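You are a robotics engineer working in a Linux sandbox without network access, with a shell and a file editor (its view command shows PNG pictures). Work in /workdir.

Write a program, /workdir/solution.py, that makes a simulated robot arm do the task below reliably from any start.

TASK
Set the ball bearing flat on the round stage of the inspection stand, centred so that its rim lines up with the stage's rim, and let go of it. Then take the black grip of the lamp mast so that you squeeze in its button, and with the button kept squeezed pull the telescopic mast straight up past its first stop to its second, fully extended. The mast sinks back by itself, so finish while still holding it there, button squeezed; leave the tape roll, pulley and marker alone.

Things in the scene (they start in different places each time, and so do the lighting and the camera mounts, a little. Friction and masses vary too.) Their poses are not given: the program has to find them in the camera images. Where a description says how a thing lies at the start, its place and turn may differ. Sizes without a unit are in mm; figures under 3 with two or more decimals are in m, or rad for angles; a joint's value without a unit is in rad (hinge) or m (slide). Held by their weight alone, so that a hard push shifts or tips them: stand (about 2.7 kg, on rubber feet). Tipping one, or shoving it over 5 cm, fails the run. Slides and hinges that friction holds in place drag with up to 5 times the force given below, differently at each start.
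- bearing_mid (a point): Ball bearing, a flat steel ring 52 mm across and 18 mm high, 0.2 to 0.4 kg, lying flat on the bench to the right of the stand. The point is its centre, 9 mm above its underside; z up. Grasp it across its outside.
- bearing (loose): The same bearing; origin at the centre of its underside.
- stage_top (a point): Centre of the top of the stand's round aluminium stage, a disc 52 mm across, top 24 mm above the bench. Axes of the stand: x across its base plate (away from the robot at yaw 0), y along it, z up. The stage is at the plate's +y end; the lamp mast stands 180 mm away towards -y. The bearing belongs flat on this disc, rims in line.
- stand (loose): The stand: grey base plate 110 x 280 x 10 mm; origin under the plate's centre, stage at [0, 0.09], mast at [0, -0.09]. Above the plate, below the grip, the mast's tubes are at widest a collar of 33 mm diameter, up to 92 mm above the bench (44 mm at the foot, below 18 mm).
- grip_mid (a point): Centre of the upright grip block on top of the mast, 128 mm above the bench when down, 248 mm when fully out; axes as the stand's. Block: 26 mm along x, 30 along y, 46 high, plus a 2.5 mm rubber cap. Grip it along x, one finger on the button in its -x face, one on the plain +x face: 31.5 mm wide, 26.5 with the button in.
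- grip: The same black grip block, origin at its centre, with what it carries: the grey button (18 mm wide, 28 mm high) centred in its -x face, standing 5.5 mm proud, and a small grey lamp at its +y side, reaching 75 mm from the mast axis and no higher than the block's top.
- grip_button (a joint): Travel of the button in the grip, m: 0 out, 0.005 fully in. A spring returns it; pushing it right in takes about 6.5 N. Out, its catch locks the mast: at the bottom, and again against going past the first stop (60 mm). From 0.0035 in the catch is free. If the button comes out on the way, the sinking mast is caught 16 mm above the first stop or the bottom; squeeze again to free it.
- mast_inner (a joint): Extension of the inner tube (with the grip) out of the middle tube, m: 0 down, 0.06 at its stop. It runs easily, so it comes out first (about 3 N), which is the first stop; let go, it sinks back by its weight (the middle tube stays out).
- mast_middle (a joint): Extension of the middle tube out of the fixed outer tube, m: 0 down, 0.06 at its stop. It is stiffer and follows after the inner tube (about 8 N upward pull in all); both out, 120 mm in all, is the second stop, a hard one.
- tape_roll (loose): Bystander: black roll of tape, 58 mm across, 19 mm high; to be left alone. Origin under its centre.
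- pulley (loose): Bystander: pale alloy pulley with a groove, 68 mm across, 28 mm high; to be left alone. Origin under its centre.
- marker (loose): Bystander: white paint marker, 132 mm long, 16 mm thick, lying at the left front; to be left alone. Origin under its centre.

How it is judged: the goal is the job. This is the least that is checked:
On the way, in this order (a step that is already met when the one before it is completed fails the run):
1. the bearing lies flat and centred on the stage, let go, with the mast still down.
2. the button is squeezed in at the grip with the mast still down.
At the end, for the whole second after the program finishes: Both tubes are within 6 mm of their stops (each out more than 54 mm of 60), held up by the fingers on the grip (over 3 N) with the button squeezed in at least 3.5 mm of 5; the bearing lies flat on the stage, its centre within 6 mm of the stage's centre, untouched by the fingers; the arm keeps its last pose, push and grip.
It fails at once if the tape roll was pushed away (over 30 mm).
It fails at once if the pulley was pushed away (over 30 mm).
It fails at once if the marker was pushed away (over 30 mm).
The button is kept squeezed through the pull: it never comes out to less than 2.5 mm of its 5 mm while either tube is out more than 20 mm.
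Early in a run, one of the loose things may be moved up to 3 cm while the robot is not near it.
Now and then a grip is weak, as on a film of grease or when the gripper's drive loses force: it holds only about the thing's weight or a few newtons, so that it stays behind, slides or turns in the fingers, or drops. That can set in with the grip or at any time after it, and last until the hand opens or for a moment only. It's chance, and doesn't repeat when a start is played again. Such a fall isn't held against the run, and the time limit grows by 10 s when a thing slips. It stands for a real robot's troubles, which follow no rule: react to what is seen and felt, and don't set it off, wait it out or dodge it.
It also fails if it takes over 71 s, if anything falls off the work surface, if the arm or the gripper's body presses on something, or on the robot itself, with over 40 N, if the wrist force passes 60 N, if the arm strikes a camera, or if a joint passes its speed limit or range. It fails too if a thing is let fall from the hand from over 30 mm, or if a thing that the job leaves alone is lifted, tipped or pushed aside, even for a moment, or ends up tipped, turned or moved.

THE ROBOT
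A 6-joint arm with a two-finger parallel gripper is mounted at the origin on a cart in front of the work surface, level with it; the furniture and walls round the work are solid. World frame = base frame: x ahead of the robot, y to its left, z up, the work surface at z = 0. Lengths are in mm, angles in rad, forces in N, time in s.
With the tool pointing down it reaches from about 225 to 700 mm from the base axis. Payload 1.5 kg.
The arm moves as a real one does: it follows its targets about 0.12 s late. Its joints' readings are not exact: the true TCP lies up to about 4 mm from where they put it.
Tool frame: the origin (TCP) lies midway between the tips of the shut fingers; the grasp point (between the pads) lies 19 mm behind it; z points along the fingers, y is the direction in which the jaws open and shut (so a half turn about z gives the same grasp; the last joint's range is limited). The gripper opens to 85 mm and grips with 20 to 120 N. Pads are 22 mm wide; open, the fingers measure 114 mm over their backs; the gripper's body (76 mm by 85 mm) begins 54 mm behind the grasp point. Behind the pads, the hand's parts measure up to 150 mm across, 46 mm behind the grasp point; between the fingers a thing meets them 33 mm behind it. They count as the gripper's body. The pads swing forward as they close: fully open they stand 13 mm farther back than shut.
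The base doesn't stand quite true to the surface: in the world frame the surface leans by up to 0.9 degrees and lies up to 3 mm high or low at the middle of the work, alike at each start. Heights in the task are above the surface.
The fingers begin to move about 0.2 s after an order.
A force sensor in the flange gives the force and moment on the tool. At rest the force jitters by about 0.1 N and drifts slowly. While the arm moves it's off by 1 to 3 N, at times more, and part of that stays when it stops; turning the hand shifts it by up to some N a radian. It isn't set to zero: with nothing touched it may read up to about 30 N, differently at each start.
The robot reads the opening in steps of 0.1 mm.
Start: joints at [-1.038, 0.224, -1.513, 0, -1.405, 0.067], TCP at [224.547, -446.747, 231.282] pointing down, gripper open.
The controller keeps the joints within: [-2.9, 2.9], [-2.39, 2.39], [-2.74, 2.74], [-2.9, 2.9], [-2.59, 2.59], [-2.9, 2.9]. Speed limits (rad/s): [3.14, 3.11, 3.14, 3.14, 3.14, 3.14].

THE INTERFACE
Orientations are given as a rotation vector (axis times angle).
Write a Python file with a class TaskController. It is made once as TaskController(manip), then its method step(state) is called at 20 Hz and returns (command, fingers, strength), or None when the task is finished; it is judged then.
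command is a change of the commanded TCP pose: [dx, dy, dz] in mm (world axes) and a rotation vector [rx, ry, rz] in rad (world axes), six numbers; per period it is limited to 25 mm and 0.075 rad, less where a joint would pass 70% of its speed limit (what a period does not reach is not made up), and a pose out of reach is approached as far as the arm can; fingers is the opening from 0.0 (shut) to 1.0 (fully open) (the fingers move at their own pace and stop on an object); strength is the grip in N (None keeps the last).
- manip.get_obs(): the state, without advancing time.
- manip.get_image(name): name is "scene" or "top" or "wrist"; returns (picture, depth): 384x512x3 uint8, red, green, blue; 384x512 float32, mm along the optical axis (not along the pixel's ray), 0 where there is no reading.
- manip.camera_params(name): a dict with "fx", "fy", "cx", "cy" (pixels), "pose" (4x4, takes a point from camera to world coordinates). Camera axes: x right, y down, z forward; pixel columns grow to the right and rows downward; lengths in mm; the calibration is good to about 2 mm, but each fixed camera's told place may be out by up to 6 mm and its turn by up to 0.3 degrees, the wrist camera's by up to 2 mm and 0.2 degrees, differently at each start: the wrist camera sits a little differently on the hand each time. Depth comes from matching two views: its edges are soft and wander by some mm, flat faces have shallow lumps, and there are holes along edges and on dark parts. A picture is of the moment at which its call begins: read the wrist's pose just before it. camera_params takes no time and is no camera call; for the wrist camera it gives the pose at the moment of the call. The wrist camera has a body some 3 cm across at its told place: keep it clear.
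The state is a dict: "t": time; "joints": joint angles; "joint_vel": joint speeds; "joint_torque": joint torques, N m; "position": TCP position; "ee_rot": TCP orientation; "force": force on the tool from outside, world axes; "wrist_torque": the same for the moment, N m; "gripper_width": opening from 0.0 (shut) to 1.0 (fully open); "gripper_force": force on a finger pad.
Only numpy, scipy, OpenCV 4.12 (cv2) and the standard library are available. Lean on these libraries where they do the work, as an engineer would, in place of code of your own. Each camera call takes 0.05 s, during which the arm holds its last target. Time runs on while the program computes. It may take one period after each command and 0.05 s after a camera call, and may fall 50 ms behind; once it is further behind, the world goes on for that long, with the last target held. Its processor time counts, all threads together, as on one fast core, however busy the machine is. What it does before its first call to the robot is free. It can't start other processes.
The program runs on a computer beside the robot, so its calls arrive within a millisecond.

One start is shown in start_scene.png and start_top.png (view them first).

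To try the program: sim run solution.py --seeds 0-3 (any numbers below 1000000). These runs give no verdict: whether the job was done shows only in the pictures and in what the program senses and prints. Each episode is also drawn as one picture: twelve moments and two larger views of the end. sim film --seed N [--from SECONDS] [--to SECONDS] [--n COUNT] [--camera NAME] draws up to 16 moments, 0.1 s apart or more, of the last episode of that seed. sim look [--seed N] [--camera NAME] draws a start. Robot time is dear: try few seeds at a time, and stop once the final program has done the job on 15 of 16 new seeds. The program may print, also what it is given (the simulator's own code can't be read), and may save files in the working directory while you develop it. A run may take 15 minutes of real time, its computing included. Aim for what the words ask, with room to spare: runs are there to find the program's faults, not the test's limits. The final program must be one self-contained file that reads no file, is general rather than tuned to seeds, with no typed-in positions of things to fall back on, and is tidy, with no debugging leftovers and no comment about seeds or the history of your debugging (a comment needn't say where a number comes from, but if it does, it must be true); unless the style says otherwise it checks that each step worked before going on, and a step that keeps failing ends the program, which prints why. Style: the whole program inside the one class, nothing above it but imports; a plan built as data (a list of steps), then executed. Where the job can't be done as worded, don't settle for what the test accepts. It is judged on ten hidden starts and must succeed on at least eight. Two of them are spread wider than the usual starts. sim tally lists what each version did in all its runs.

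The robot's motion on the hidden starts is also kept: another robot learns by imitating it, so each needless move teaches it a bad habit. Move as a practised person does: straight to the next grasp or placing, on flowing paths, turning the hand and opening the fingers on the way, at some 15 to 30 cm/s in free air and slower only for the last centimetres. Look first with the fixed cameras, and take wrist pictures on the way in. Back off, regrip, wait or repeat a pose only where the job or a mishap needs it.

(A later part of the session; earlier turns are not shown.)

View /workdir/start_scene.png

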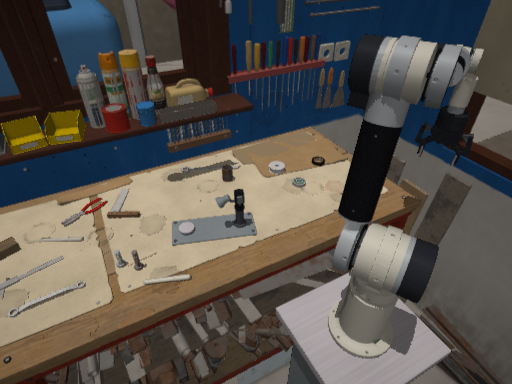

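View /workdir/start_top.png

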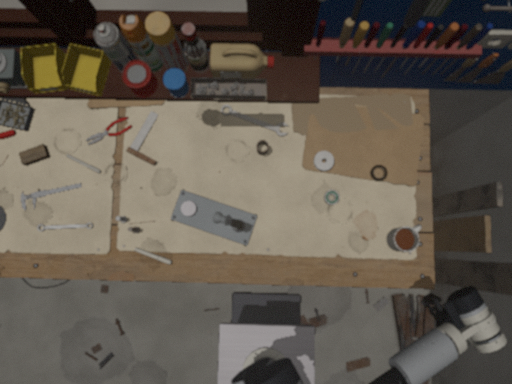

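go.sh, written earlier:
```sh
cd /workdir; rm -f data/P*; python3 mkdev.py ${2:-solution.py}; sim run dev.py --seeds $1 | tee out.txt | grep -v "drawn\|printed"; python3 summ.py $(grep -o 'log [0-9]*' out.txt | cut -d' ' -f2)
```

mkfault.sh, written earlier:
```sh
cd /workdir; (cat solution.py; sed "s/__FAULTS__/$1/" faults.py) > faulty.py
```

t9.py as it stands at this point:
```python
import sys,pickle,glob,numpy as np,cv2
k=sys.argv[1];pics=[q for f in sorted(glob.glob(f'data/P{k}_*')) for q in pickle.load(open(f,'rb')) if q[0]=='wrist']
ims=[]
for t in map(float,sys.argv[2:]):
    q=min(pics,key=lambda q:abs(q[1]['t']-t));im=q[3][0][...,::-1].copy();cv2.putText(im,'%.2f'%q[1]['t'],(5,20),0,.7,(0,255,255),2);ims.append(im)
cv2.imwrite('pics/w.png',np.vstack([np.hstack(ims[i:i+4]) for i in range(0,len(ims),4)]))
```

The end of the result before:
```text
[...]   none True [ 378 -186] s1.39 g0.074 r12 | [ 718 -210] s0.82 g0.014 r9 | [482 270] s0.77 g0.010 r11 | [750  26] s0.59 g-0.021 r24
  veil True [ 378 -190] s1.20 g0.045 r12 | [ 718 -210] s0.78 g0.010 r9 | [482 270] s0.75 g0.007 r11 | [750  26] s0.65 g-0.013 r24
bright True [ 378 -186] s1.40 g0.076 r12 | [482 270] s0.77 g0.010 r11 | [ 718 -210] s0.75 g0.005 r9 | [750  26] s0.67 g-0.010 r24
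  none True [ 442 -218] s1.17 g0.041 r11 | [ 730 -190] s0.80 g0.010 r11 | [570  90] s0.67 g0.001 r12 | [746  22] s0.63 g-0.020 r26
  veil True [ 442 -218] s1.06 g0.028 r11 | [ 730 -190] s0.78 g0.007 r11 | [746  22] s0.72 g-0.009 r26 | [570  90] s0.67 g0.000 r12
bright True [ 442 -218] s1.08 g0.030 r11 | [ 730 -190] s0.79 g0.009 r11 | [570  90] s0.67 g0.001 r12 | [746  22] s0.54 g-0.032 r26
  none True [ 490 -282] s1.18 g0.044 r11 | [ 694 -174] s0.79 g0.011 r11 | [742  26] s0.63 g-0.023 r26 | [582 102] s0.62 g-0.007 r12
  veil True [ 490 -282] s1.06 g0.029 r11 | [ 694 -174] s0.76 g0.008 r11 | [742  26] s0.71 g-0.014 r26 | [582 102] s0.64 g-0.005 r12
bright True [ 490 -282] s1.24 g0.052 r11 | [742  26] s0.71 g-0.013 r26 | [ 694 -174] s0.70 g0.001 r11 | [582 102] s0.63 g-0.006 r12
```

```bash
cd /workdir; sed 's/green < -1/green < 0.016/; s/score.max() < 0.3/score.max() < 0.9/; /_dbg/d' exp.py > solution.py; awk 'length>120{print FILENAME": "FNR}' solution.py; OMP_NUM_THREADS=1 python3 t13.py; sim run solution.py --seeds 1015,2000-2007 | grep -v "printed\|drawn"
```

```text
none missed 0 of 36 max err 0.0 top [0, 0, 0, 0]
veil missed 0 of 36 max err 0.5 top [0, 0, 0, 0]
blue missed 0 of 36 max err 0.1 top [0, 0, 0, 0]
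green missed 0 of 36 max err 0.1 top [0, 0, 0, 0]
warm missed 0 of 36 max err 0.1 top [0, 0, 0, 0]
dark missed 0 of 36 max err 0.5 top [0, 0, 0, 0]
bright missed 0 of 36 max err 0.5 top [0, 0, 0, 0]
seed 1015: ran (12.76 s, 0.31 s of it while the program computed)
  peaks (forces smoothed over 0.04 s; joint_speed as a share of its limit): {'wrist_N': 21.03, 'joint_speed': 0.33}
    7.1 s: bearing on the stage, 0.4 mm off centre
    11.5 s: done, mast held 120.4 mm out
seed 2000: ran (13.36 s, 0.31 s of it while the program computed)
  peaks (forces smoothed over 0.04 s; joint_speed as a share of its limit): {'wrist_N': 19.9, 'joint_speed': 0.29}
    7.7 s: bearing on the stage, 1.9 mm off centre
    12.1 s: done, mast held 120.3 mm out
seed 2001: ran (11.87 s, 0.33 s of it while the program computed)
  peaks (forces smoothed over 0.04 s; joint_speed as a share of its limit): {'wrist_N': 21.71, 'joint_speed': 0.19}
    6.3 s: bearing on the stage, 0.4 mm off centre
    10.6 s: done, mast held 120.4 mm out
seed 2002: ran (13.96 s, 0.31 s of it while the program computed)
  peaks (forces smoothed over 0.04 s; joint_speed as a share of its limit): {'wrist_N': 19.67, 'joint_speed': 0.34}
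    8.3 s: bearing on the stage, 0.8 mm off centre
    12.7 s: done, mast held 120.5 mm out
seed 2003: ran (13.61 s, 0.31 s of it while the program computed)
  peaks (forces smoothed over 0.04 s; joint_speed as a share of its limit): {'wrist_N': 20.85, 'joint_speed': 0.38}
    8.0 s: bearing on the stage, 1.6 mm off centre
    12.3 s: done, mast held 120.5 mm out
seed 2004: ran (13.0 s, 0.3 s of it while the program computed)
  peaks (forces smoothed over 0.04 s; joint_speed as a share of its limit): {'wrist_N': 22.13, 'joint_speed': 0.19}
    7.3 s: bearing on the stage, 0.5 mm off centre
    11.7 s: done, mast held 120.3 mm out
seed 2005: ran (12.86 s, 0.31 s of it while the program computed)
  peaks (forces smoothed over 0.04 s; joint_speed as a share of its limit): {'wrist_N': 20.65, 'joint_speed': 0.35}
    7.3 s: bearing on the stage, 1.5 mm off centre
    11.6 s: done, mast held 120.4 mm out
seed 2006: ran (12.85 s, 0.3 s of it while the program computed)
  peaks (forces smoothed over 0.04 s; joint_speed as a share of its limit): {'wrist_N': 18.79, 'joint_speed': 0.34}
    7.2 s: bearing on the stage, 0.3 mm off centre
    11.6 s: done, mast held 120.6 mm out
seed 2007: ran (12.51 s, 0.31 s of it while the program computed)
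  peaks (forces smoothed over 0.04 s; joint_speed as a share of its limit): {'wrist_N': 21.97, 'joint_speed': 0.23}
    6.9 s: bearing on the stage, 0.2 mm off centre
    11.2 s: done, mast held 120.5 mm out
9 run
```

```bash
cd /workdir; sim run solution.py --seeds 2008-2015 | grep -v "printed\|drawn"; python3 - <<'E'
import cv2,glob,os,numpy as np
ims=[]
for s in range(2000,2016):
    im=cv2.imread(max(glob.glob(f'pics/film_*_{s}.png'),key=os.path.getmtime));a=np.hstack([im[675+110:675+400,170:400],cv2.resize(im[450+60:450+150,900+80:900+190],(270,290),interpolation=cv2.INTER_CUBIC)]).copy()
    cv2.putText(a,str(s),(5,20),0,.7,(0,255,255),2);ims.append(a)
cv2.imwrite('pics/w.png',np.vstack([np.hstack(ims[i:i+4]) for i in range(0,16,4)]))
E
sim tally; sed -n 470,860p solution.py
```

View /workdir/pics/w.png

```text
seed 2008: ran (12.91 s, 0.31 s of it while the program computed)
  peaks (forces smoothed over 0.04 s; joint_speed as a share of its limit): {'wrist_N': 20.89, 'joint_speed': 0.27}
    7.2 s: bearing on the stage, 0.5 mm off centre
    11.6 s: done, mast held 120.4 mm out
seed 2009: ran (12.6 s, 0.3 s of it while the program computed)
  peaks (forces smoothed over 0.04 s; joint_speed as a share of its limit): {'wrist_N': 22.23, 'joint_speed': 0.21}
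    6.9 s: bearing on the stage, 1.1 mm off centre
    11.3 s: done, mast held 120.4 mm out
seed 2010: ran (13.1 s, 0.3 s of it while the program computed)
  peaks (forces smoothed over 0.04 s; joint_speed as a share of its limit): {'wrist_N': 21.8, 'joint_speed': 0.21}
    7.4 s: bearing on the stage, 1.0 mm off centre
    11.8 s: done, mast held 120.5 mm out
seed 2011: ran (14.71 s, 0.41 s of it while the program computed)
  peaks (forces smoothed over 0.04 s; joint_speed as a share of its limit): {'wrist_N': 21.16, 'joint_speed': 0.3}
    3.1 s: could not set it on the stage: it slipped from the fingers
    9.1 s: bearing on the stage, 0.8 mm off centre
    13.4 s: done, mast held 120.5 mm out
seed 2012: ran (12.67 s, 0.32 s of it while the program computed)
  peaks (forces smoothed over 0.04 s; joint_speed as a share of its limit): {'wrist_N': 21.56, 'joint_speed': 0.22}
    7.0 s: bearing on the stage, 1.1 mm off centre
    11.4 s: done, mast held 120.3 mm out
seed 2013: ran (11.9 s, 0.3 s of it while the program computed)
  peaks (forces smoothed over 0.04 s; joint_speed as a share of its limit): {'wrist_N': 22.96, 'joint_speed': 0.19}
    6.3 s: bearing on the stage, 0.9 mm off centre
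    10.6 s: done, mast held 120.9 mm out
seed 2014: ran (13.09 s, 0.29 s of it while the program computed)
  peaks (forces smoothed over 0.04 s; joint_speed as a share of its limit): {'wrist_N': 19.28, 'joint_speed': 0.19}
    7.4 s: bearing on the stage, 0.1 mm off centre
    11.8 s: done, mast held 120.2 mm out
seed 2015: ran (12.51 s, 0.36 s of it while the program computed)
  peaks (forces smoothed over 0.04 s; joint_speed as a share of its limit): {'wrist_N': 23.05, 'joint_speed': 0.22}
    6.9 s: bearing on the stage, 0.7 mm off centre
    11.2 s: done, mast held 120.3 mm out
8 run
versions 1-1: 6 runs
version 2, dev.py: 2 runs, on seeds 0-1; peak wrist force 25 N, highest fall 1 mm, largest shift of a thing to be left alone 0 mm
version 3, dev.py: 2 runs, on seeds 0-1; peak wrist force 22 N, highest fall 0 mm, largest shift of a thing to be left alone 0 mm
version 4, dev.py: 8 runs, on seeds 2-9; peak wrist force 28 N, highest fall 0 mm, largest shift of a thing to be left alone 0 mm
version 5, dev.py: 6 runs, on seeds 2-7; peak wrist force 28 N, highest fall 112 mm, largest shift of a thing to be left alone 0 mm
version 6, dev.py: 6 runs, on seeds 2-7; peak wrist force 28 N, highest fall 71 mm, largest shift of a thing to be left alone 0 mm
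version 7, dev.py: 3 runs, on seeds 5-7; peak wrist force 28 N, highest fall 0 mm, largest shift of a thing to be left alone 0 mm
version 8, dev.py: 2 runs, on seeds 6-7; peak wrist force 23 N, highest fall 0 mm, largest shift of a thing to be left alone 0 mm
version 9, dev.py: 4 runs, on seeds 20-23; peak wrist force 24 N, highest fall 0 mm, largest shift of a thing to be left alone 0 mm
version 10, dev.py: 3 runs, on seeds 24-26; peak wrist force 23 N, highest fall 0 mm, largest shift of a thing to be left alone 0 mm
version 11, solution.py: 16 runs, on seeds 1000-1015; peak wrist force 26 N, highest fall 0 mm, largest shift of a thing to be left alone 0 mm
version 12, dev.py: 4 runs, on seeds 1004,1010,1012,1015; peak wrist force 27 N, highest fall 0 mm, largest shift of a thing to be left alone 0 mm
version 13, solution.py as it stands: 17 runs, on seeds 1015,2000-2015; peak wrist force 23 N, highest fall 0 mm, largest shift of a thing to be left alone 0 mm

        With the bearing in hand, arches that bow round the mast are tried too, and low ones are preferred.
        """
        start = self.pose
        distance = np.linalg.norm(goal[:2] - start[:2])
        if distance < 6.0 and abs(goal[3] - start[3]) < 0.15:
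            return np.linspace(start, goal, 10)
        lowest = goal[2] + (min(30.0 + 0.3 * distance, 85.0 if self.held else 130.0) if from_above else 0.0)
        bows = np.arange(-150.0, 151.0, 25.0) if self.held else [0.0]
        heights = np.arange(lowest, max(lowest + 50.0, 240.0), 30.0 if self.held else 15.0)
        arches = [self.arch(start, goal, height, roundness, bow)
                  for height in heights for roundness in (0.05, 0.22) for bow in bows]
        # A bow stays over the bench and within easy reach.
        nearest = min(start[0], goal[0]) - 45.0
        farthest = max(np.hypot(*start[:2]), np.hypot(*goal[:2]), 660.0) + 5.0
        arches = [path for path in arches if path[:, 0].min() > nearest and np.hypot(*path[:, :2].T).max() < farthest]

        def cost(path):
            arc = self.arc_length(path)
            # Next to its ends every arch is close to something, and all go straight up or down.
            crowding = self.crowding(path[::3], obstacles) * (np.minimum(arc, arc[-1] - arc)[::3] > 30.0)
            return arc[-1] * (1.0 + 0.01 * np.mean(crowding ** 2)) + (1.5 * path[:, 2].max() if self.held else 0.0)

        return min(arches, key=cost)

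    def arch(self, start, goal, height, roundness, bow):
        across = goal[:2] - start[:2]
        aside = bow * np.array([-across[1], across[0]]) / max(np.linalg.norm(across), 1.0)
        over = np.r_[goal[:2] - roundness * across + aside, height]
        if height > start[2] or self.held:
            rise = [np.r_[start[:2], start[2] + 0.6 * (height - start[2])],
                    np.r_[start[:2] + roundness * across + aside, height]]
        else:
            rise = np.linspace(start[:3], over, 4)[1:3]
        points = self.arch_weights @ np.array(
            [start[:3], *rise, over, np.r_[goal[:2], goal[2] + 0.6 * (height - goal[2])], goal[:3]])
        arc = self.arc_length(points)
        even = np.linspace(0.0, 1.0, len(points))
        points = np.column_stack([np.interp(even * arc[-1], arc, column) for column in points.T])
        return np.c_[points, start[3:] + np.outer(self.smoothstep((even - 0.08) / 0.72), goal[3:] - start[3:])]

    def choose_yaw(self, pose_at, preferred, obstacles):
        """A heading near the preferred and the present one at which the hand has room to come down."""
        def cost(yaw):
            poses = pose_at(yaw) + np.outer([0.0, 30.0, 60.0], np.eye(6)[2])
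            beyond_range = abs(np.arctan2(poses[0, 1], poses[0, 0]) - yaw) > self.WRIST_RANGE
            turning = 110.0 * abs(yaw - preferred) + 60.0 * abs(yaw - self.pose[3])
            return 1e6 * beyond_range + turning + self.crowding(poses, obstacles).max() ** 2

        return min(preferred + np.radians(np.arange(-90, 91, 7.5)), key=cost)

    def grip_yaw(self):
        """The heading that puts the jaws along the stand's x axis, within the wrist's range."""
        mast = self.stand_point(self.MAST_Y)
        outward = np.arctan2(mast[1], mast[0])
        yaws = self.stand[2] + np.pi * np.arange(-2.5, 3.0)
        return min(yaws[np.abs(yaws - outward) < self.WRIST_RANGE], key=lambda yaw: abs(yaw - self.pose[3]))

    def crowding(self, poses, obstacles):
        """For each pose, by how much the hand, taken as a set of balls, comes nearer than CLEARANCE."""
        half = (2 * self.BEARING_RADIUS if self.held else self.opening) / 2
        balls = [(66, 9, 142, 20), (0, 0, 78, 26), (0, 0, 112, 43), (0, 0, 160, 43)]
        for side in (-1, 1):
            balls += [(0, side * (half + 5), 14, 11), (0, side * (half + 7), 36, 13), (0, side * (half + 18), 62, 18)]
            if self.held:
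                balls.append((side * 17, 0, 8, 11))
        x, y, up, radius = np.array(balls, float).T
        cos, sin = np.cos(poses[:, 3:4]), np.sin(poses[:, 3:4])
        centres = poses[:, None, :3] + np.stack([cos * x + sin * y, sin * x - cos * y, up + 0 * cos], -1)
        gaps = obstacles.query(centres, distance_upper_bound=self.CLEARANCE + radius.max())[0] - radius
        return np.maximum(0.0, self.CLEARANCE - gaps.min(1))

    def obstacles(self):
        """A search tree of the clutter and of the stand's plate, mast and lamp."""
        parts = [(x, y, self.PLATE_HEIGHT) for x in np.linspace(-55, 55, 9) for y in np.linspace(-140, 140, 21)]
        parts += [(x, self.MAST_Y + y, self.GRIP_TOP) for x in (-16, 0, 14) for y in (-15, 0, 15)]
        parts += [(x, self.MAST_Y + y, self.GRIP_TOP - 6) for x in (-16, 0, 16) for y in (30, 45, 60, 75)]
        parts = np.array(parts)
        places = self.stand[:2] + parts[:, :2] @ self.stand_axes(self.stand).T
        tops = np.vstack([self.clutter, np.c_[places, parts[:, 2] + self.stage_z - self.STAGE_HEIGHT]])
        columns = np.vstack([tops - [0.0, 0.0, drop] for drop in np.arange(0.0, 180.0, 14.0)])
        return cKDTree(columns[columns[:, 2] > self.bench_z(columns[:, :2]) + 3.0])

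    # ------------------------------------------------------------------ the fixed cameras

    def cloud(self, name):
        """A picture's points in the world, and how green each is: the bearing's seal is green."""
        camera = self.manip.camera_params(name)
        colour, depth = self.manip.get_image(name)
        self.state = self.manip.get_obs()
        valid = depth > 0
        rows, columns = self.pixels[0][valid], self.pixels[1][valid]
        depth = depth[valid]
        points = np.stack([(columns - camera["cx"]) / camera["fx"] * depth,
                           (rows - camera["cy"]) / camera["fy"] * depth, depth], 1).astype(np.float32)
        pose = np.asarray(camera["pose"], np.float32)
        red, green, blue = cv2.split(cv2.GaussianBlur(colour.astype(np.float32), (3, 3), 0.6))
        greenness = (green - 0.75 * red - 0.25 * blue - 2.0) / (green + red + 1.0)
        return points @ pose[:3, :3].T + pose[:3, 3], greenness[valid]

    def fixed_view(self, name):
        points, greenness = self.cloud(name)
        cells = np.floor((points[:, :2] - self.GRID_ORIGIN) / self.CELL).astype(int)
        keep = ((cells >= 0) & (cells < self.GRID_SHAPE)).all(1) & (points[:, 2] > -40) & (points[:, 2] < 185)
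        points, greenness, cells = points[keep], greenness[keep], np.ravel_multi_index(cells[keep].T, self.GRID_SHAPE)
        plane = self.fit_plane(points, np.zeros(3), (12.0, 8.0, 5.0, 4.0))
        heights = points[:, 2] - points[:, :2] @ plane[:2] - plane[2]

        def gathered(values):
            sums = np.bincount(cells, values, np.prod(self.GRID_SHAPE)).reshape(self.GRID_SHAPE)
            return cv2.GaussianBlur(sums.astype(np.float32), (0, 0), 0.7)

        weight = gathered(None) + 1e-3
        return {"points": points, "plane": plane, "heights": heights, "cells": cells,
                "height_map": gathered(np.clip(heights, -5, 40)) / weight,
                "green_map": gathered(np.clip(greenness, -0.25, 0.25)) / weight}

    def search_stand(self, view):
        """Slides and turns the stand's relief over the height map."""
        height_map = cv2.resize(view["height_map"], None, fx=0.5, fy=0.5, interpolation=cv2.INTER_AREA)
        offsets = np.moveaxis(np.mgrid[-21:22, -21:22], 0, -1) * 2 * self.CELL
        best, found = 0.55, None
        for yaw in np.radians(np.arange(-180, 180, 6)):
            local = offsets @ self.stand_axes([0, 0, yaw])
            relief = self.stand_relief(local, self.PLATE_HEIGHT, 2.0)
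            relief[(np.abs(local[..., 0]) < 15) & (np.abs(local[..., 1] - self.MAST_Y - 30) < 45)] = 40.0
            score = self.match(height_map, relief, (np.abs(local) < self.PLATE_HALF + 20).all(-1))
            if score.max() > best:
                cell = np.array(np.unravel_index(score.argmax(), score.shape))
                best, found = score.max(), np.r_[self.GRID_ORIGIN + (cell + 0.5) * 2 * self.CELL, yaw]
        return found

    def search_bearing(self, view):
        """The best ring of the bearing's size within reach that is greener than what lies round it."""
        radius = np.hypot(*np.mgrid[-9:10, -9:10]) * self.CELL
        seal, surround = (radius > 13) & (radius < 22), (radius > self.BEARING_RADIUS + 4) & (radius < 36)
        contrast = seal / seal.sum() - surround / surround.sum()
        green = cv2.filter2D(view["green_map"], -1, contrast)
        rise = cv2.filter2D(view["height_map"], -1, contrast)
        ring = self.BEARING_HEIGHT * ((radius > 10) & (radius < self.BEARING_RADIUS))
        score = self.match(view["height_map"], ring, radius < 36) + 8.0 * green
        places = self.GRID_ORIGIN + (np.moveaxis(np.indices(self.GRID_SHAPE), 0, -1) + 0.5) * self.CELL
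        reach = np.linalg.norm(places, axis=-1)
        score[(green < 0.016) | (rise < 6.0) | (reach < self.REACH[0]) | (reach > self.REACH[1])] = 0.0
        if score.max() < 0.9:
            return None
        place = places[np.unravel_index(score.argmax(), score.shape)]
        near = np.linalg.norm(view["points"][:, :2] - place, axis=1) < self.SEAL_RADIUS
        height = max(self.BEARING_HEIGHT, np.median(view["heights"][near]))
        return np.r_[place, self.bench_z(place) + height], np.array([0.0, 0.0, 1.0])

    def find_clutter(self, view):
        """The top of each grid cell in which something other than the stand rises from the bench."""
        tops = np.zeros(np.prod(self.GRID_SHAPE))
        np.maximum.at(tops, view["cells"], view["heights"])
        cells = np.flatnonzero((view["height_map"].ravel() > 8.0) & (tops > 8.0))
        places = self.GRID_ORIGIN + (np.column_stack(np.unravel_index(cells, self.GRID_SHAPE)) + 0.5) * self.CELL
        other = (np.abs(self.to_stand(places, self.stand)) > self.PLATE_HALF + 8).any(1)
        return np.c_[places, tops[cells] + self.bench_z(places)][other]

    # ------------------------------------------------------------------ the wrist camera

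    def wrist_view(self):
        self.state = self.manip.get_obs()
        position, rotation = self.measured()
        axes = rotation.as_matrix().astype(np.float32)
        points, greenness = self.cloud("wrist")
        points += np.float32(self.camera_offset) * axes[:, 1]
        in_tool = (points - position.astype(np.float32)) @ axes
        near_hand = (in_tool[:, 2] < 8.0) & (np.abs(in_tool[:, 0]) < 45.0) & (np.abs(in_tool[:, 1]) < 90.0)
        sample = points[::7][~near_hand[::7]]
        sample = sample[(np.abs(self.to_stand(sample[:, :2], self.stand)) > self.PLATE_HALF + 10).any(1)]
        plane = self.fit_plane(sample, np.r_[self.lean, self.bench_z(position[:2]) - self.lean @ position[:2]],
                               (8.0, 4.0, 2.5, 1.5, 1.5))
        if position[2] > 90.0 and not self.squeezing and np.linalg.norm(plane[:2] - self.bench[:2]) < 0.03:
            self.lean += 0.4 * (plane[:2] - self.lean)
        return {"points": points, "in_tool": in_tool, "near_hand": near_hand, "greenness": greenness,
                "plane": plane, "position": position, "axes": axes}

    def see_bearing(self, view, near=None, within=65.0):
        """Fits a circle to the outside of the green seal; gives the top face's centre and normal."""
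        points = view["points"]
        if near is None:
            around = (np.hypot(*points[:, :2].T) < self.REACH[1]) & (np.abs(points[:, 2] - 25.0) < 45.0)
        else:
            around = np.linalg.norm(points - near.astype(np.float32), axis=1) < within
        points, greenness = points[around].astype(float), view["greenness"][around]
        peak = np.partition(greenness, -60)[-60] if len(points) > 200 else 0.0
        if peak < 0.07:
            return None
        # Glare pales parts of the seal: its greenest points give its plane, in which paler ones count too.
        seal = points[greenness > 0.65 * peak]
        seal = seal[np.linalg.norm(seal - np.median(seal, 0), axis=1) < 36.0]
        for tolerance in (4.0, 2.0, 1.5, None):
            if len(seal) < 50:
                return None
            middle = seal.mean(0)
            axes = np.linalg.svd(seal - middle, full_matrices=False)[2]
            if tolerance:
                close = np.linalg.norm(points - middle, axis=1) < 40.0
                off_plane = np.abs((points - middle) @ axes[2])
                steel = np.percentile(greenness[close & (off_plane < 5.0)], 30)
                seal = points[close & (off_plane < tolerance) & (greenness > steel + 0.33 * (peak - steel))]
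        outline = cv2.convexHull(((seal - middle) @ axes[:2].T).astype(np.float32))[:, 0]
        fit = least_squares(lambda c: np.linalg.norm(outline - c, axis=1) - self.SEAL_RADIUS, np.zeros(2),
                            loss="soft_l1", f_scale=0.4)
        rim = outline[np.abs(fit.fun) < 1.5] - fit.x
        angles = np.sort(np.arctan2(rim[:, 1], rim[:, 0]))
        if len(rim) < 10 or np.diff(np.r_[angles, angles[0] + 2 * np.pi]).max() > 2.2:
            return None
        normal = axes[2] * np.sign(axes[2, 2])
        return middle + fit.x @ axes[:2] + self.SEAL_RECESS * normal, normal

    def track_held(self, view, calibrate=False):
        seen = self.see_bearing(view, near=view["position"] + [0.0, 0.0, 12.0], within=48.0)
        if seen is None and self.width() > 42.0:
            return None
        if seen is None:
            self.held = None
            return "it is not in the hand"
        top, normal = (seen[0] - view["position"]) @ view["axes"], seen[1] @ view["axes"]
        if calibrate and abs(top[1]) < 4.0:
            # The jaws centre the bearing, so what is left along their axis is the camera's error.
            self.camera_offset -= top[1]
            top[1] = 0.0
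        self.held = top, normal

    def track_stand(self, view):
        """Fits the relief of plate and stage to the points, from near and from afar in case it was moved."""
        points = view["points"][::2][~view["near_hand"][::2]] if "near_hand" in view else view["points"]
        points = points[(np.abs(self.to_stand(points[:, :2], self.stand)) < self.PLATE_HALF + 45).all(1)]
        heights = points[:, 2] - points[:, :2] @ view["plane"][:2] - view["plane"][2]
        low = (heights > -8.0) & (heights < 28.0)
        if self.bearing:
            low &= np.linalg.norm(points[:, :2] - self.bearing[0][:2], axis=1) > self.BEARING_RADIUS + 6.0
        points, heights = points[low].astype(float), heights[low]
        squares = np.floor(points[heights > 5.5, :2] / 10.0) @ [1000.0, 1.0]
        if len(np.unique(squares)) < 110:  # less than about a third of the plate is in view
            return
        spread = slice(None, None, 1 + len(points) // 1500)

        def misfit(p, chosen, softness):
            return self.stand_relief(self.to_stand(points[chosen, :2], p), p[3], softness) - heights[chosen]

        def refine(p, softness):
            local = self.to_stand(points[:, :2], p)
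            near_edge = np.minimum(*np.abs(self.stand_edges(local))) < 5.0 * softness
            chosen = np.flatnonzero(near_edge & (np.hypot(local[:, 0], local[:, 1] - self.MAST_Y) > 26.0))
            chosen = chosen[::1 + len(chosen) // 1200]
            stay = np.array([0.5, 0.5, 70.0, 2.0]) / softness
            return least_squares(lambda q: np.r_[misfit(q, chosen, softness), stay * (q - p)], p, loss="soft_l1",
                                 f_scale=2.0, x_scale=[1, 1, 0.01, 1], max_nfev=5, xtol=1e-5).x

        def wrong(p):
            return np.mean(np.abs(misfit(p, spread, 0.7)) > 6.0)

        previous = np.r_[self.stand, self.PLATE_HEIGHT - 2.0]
        fit = refine(refine(previous, 2.0), 0.8)
        if wrong(fit) > 0.04:
            fit = min(fit, refine(refine(refine(previous, 8.0), 2.5), 0.8), key=wrong)
        if wrong(fit) > 0.12:
            return
        self.stand = fit[:3]
        local = self.to_stand(points[:, :2], self.stand)
        plate, stage = self.stand_edges(local)
        flat = np.flatnonzero((plate > 4.0) & (np.abs(stage) > 4.0))
        flat = flat[np.argsort(-stage[flat])[:1500]]
        if len(flat) > 200:
            levels = points[flat, 2] - (points[flat, :2] - self.stand_point(self.STAGE_Y)) @ view["plane"][:2]
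            relief = self.stand_relief(local[flat], self.PLATE_HEIGHT, 0.5)
            self.stage_z = np.median(levels - relief) + self.STAGE_HEIGHT

    def track_grip(self, view):
        """Finds the top of the grip block, at whatever height, near the mast's axis."""
        in_tool = view["in_tool"]
        clear = ~view["near_hand"] | ((np.abs(in_tool[:, 1]) < self.width() / 2 - 4.0) & (in_tool[:, 2] > -self.PALM))
        points = view["points"][clear & (view["points"][:, 2] > self.stage_z + 105.0)]
        local = (points[:, :2] - self.mast_point(points[:, 2:])) @ self.stand_axes(self.stand)
        cap = np.hypot(*local.T) < 8.0
        if np.count_nonzero(cap) < 25:
            return
        top = np.median(points[cap, 2])
        face = (np.abs(local) < 22.0).all(1) & (np.abs(points[:, 2] - top + 2.0) < 4.0)
        if np.count_nonzero(face) < 100:
            return
        low, high = np.percentile(local[face], [2, 98], axis=0)
        if np.abs(high - low - [25.0, 29.0]).max() < 4.0:
            self.grip = np.r_[self.mast_point(top) + self.stand_axes(self.stand) @ (low + high) / 2, top]

    def see_seat(self, view):
        """How far behind the TCP the top of the grip sits between the fingers."""
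        x, y, z = view["in_tool"].T
        cap = (np.abs(x) < 7.0) & (np.abs(y) < 7.0) & (z > -self.PALM) & (z < 0.0)
        return -float(np.median(z[cap])) if np.count_nonzero(cap) > 40 else None

    def see_plate_step(self, view):
        """The height of the plate's mast end over the bench; it grows if the stand lifts."""
        points = view["points"][::3]
        x, y = self.to_stand(points[:, :2], self.stand).T
        end = points[(np.abs(x) < 45.0) & (np.abs(y + 126.0) < 9.0) & (points[:, 2] < 50.0)]
        return np.median(end[:, 2] - end[:, :2] @ view["plane"][:2]) - view["plane"][2] if len(end) > 20 else np.nan

    # ------------------------------------------------------------------ geometry

    def measured(self):
        return np.array(self.state["position"], float), Rotation.from_rotvec(np.array(self.state["ee_rot"], float))

    def force(self):
        return np.array(self.state["force"], float)

    def width(self):
        return self.state["gripper_width"] * self.FULL_OPENING

    def bench_z(self, places):
        return places @ self.bench[:2] + self.bench[2]

    def stand_point(self, y):
        return self.stand[:2] + y * self.stand_axes(self.stand)[:, 1]

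    def mast_point(self, z):
        return self.stand_point(self.MAST_Y) - self.lean * (z - self.stage_z)

    def to_stand(self, places, stand):
        return (places - stand[:2]) @ self.stand_axes(stand)

    def stand_edges(self, local):
        """Signed distances, positive inside, to the plate's edge and to the stage's rim."""
        x, y = local[..., 0], local[..., 1]
        return (np.minimum(self.PLATE_HALF[0] - np.abs(x), self.PLATE_HALF[1] - np.abs(y)),
                self.STAGE_RADIUS - np.hypot(x, y - self.STAGE_Y))

    def stand_relief(self, local, plate_height, softness):
        plate, stage = self.stand_edges(local)
        stage_step = self.STAGE_HEIGHT - self.PLATE_HEIGHT
        return plate_height * expit(plate / softness) + stage_step * expit(stage / softness)

    @staticmethod
    def stand_axes(stand):
        cos, sin = np.cos(stand[2]), np.sin(stand[2])
        return np.array([[cos, -sin], [sin, cos]])

    @staticmethod
    def rotation(pose):
        return Rotation.from_rotvec([pose[5], -pose[4], 0.0]) * Rotation.from_euler("xz", [np.pi, pose[3]])

    @staticmethod
    def fit_plane(points, plane, tolerances):
        """Refines z = plane @ [x, y, 1] on the points within ever tighter tolerances of it."""
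        points = points[np.abs(points[:, 2] - points[:, :2] @ plane[:2] - plane[2]) < 25.0]
        points = points[::1 + len(points) // 4000].astype(float)
        terms = np.c_[points[:, :2], np.ones(len(points))]
        if len(points) > 200:
            plane = plane + [0.0, 0.0, np.median(points[:, 2] - terms @ plane)]
        for tolerance in tolerances:
            near = np.abs(terms @ plane - points[:, 2]) < tolerance
            if np.count_nonzero(near) > 200:
                plane = np.linalg.lstsq(terms[near], points[near, 2], rcond=None)[0]
        return plane

    @staticmethod
    def match(image, template, zone):
        """Normalised correlation within a zone of the template; flat ground scores nothing."""
        def correlate(values, kernel):
            return cv2.filter2D(values, -1, kernel.astype(np.float32), borderType=cv2.BORDER_CONSTANT)

        kernel = (template - template[zone].mean()) * zone
        energy = np.sum(kernel ** 2)
        spread = correlate(image * image, zone) - correlate(image, zone) ** 2 / zone.sum()
        return correlate(image, kernel) / np.sqrt(energy * np.maximum(spread, 0.15 * energy))

    @staticmethod
    def arc_length(path):
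        return np.r_[0.0, np.cumsum(np.linalg.norm(np.diff(path[:, :3], axis=0), axis=1))]

    @staticmethod
    def smoothstep(share):
        share = np.clip(share, 0.0, 1.0)
        return share * share * (3.0 - 2.0 * share)

    @staticmethod
    def capped(vector, limit):
        return vector * min(1.0, limit / max(np.linalg.norm(vector), 1e-9))
```

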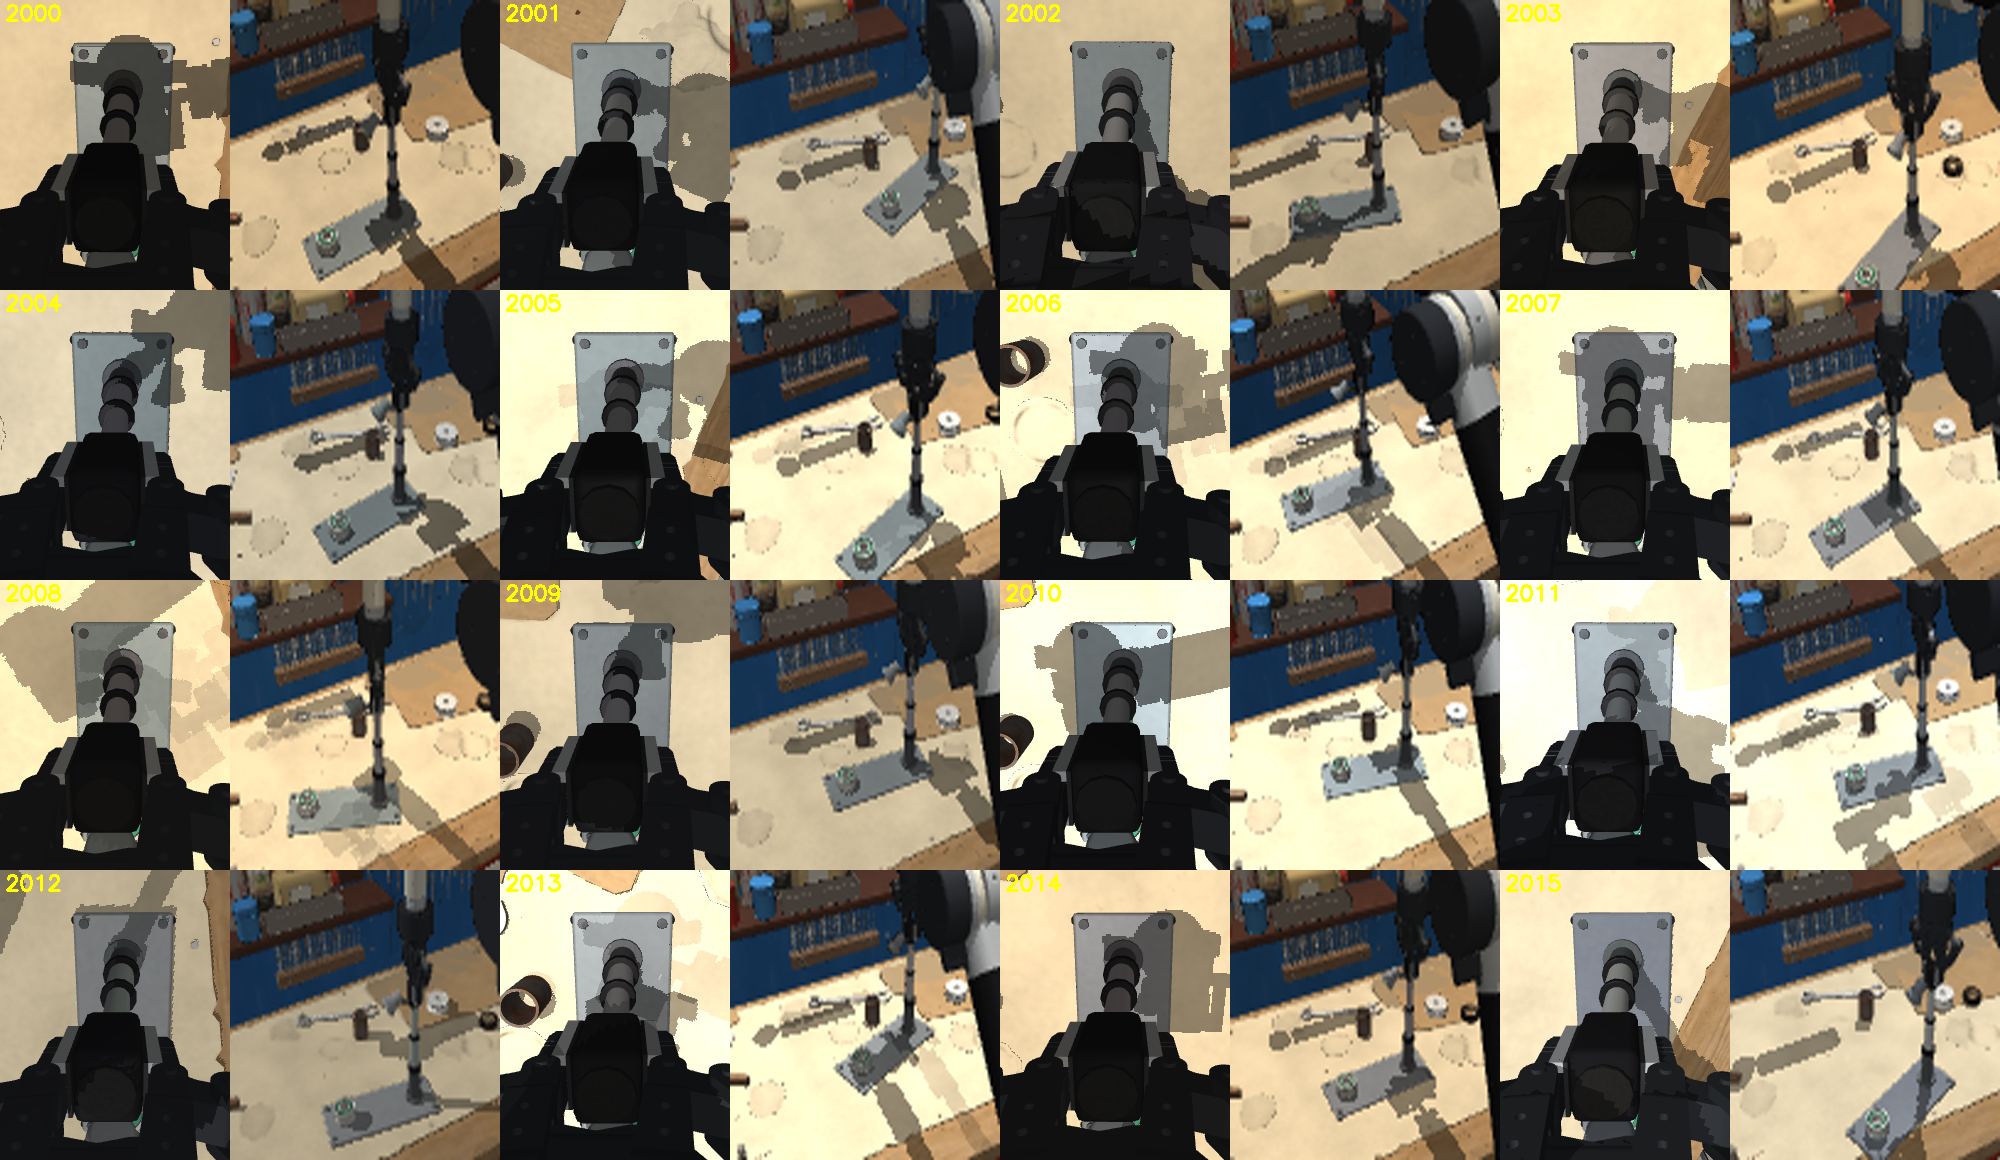

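```bash
cd /workdir; rm -rf data __pycache__ t[0-9]*.py probe.py draft.py dev.py exp.py once.py v1.py faulty.py faults.py mkdev.py mkfault.sh go.sh show.py summ.py viz.py out.txt; ls; grep -n -i "seed\|debug\|_dbg\|open(" solution.py; sim tally | tail -1
```

```text
pics
solution.py
start_scene.png
start_top.png
version 13, solution.py as it stands: 17 runs, on seeds 1015,2000-2015; peak wrist force 23 N, highest fall 0 mm, largest shift of a thing to be left alone 0 mm
```

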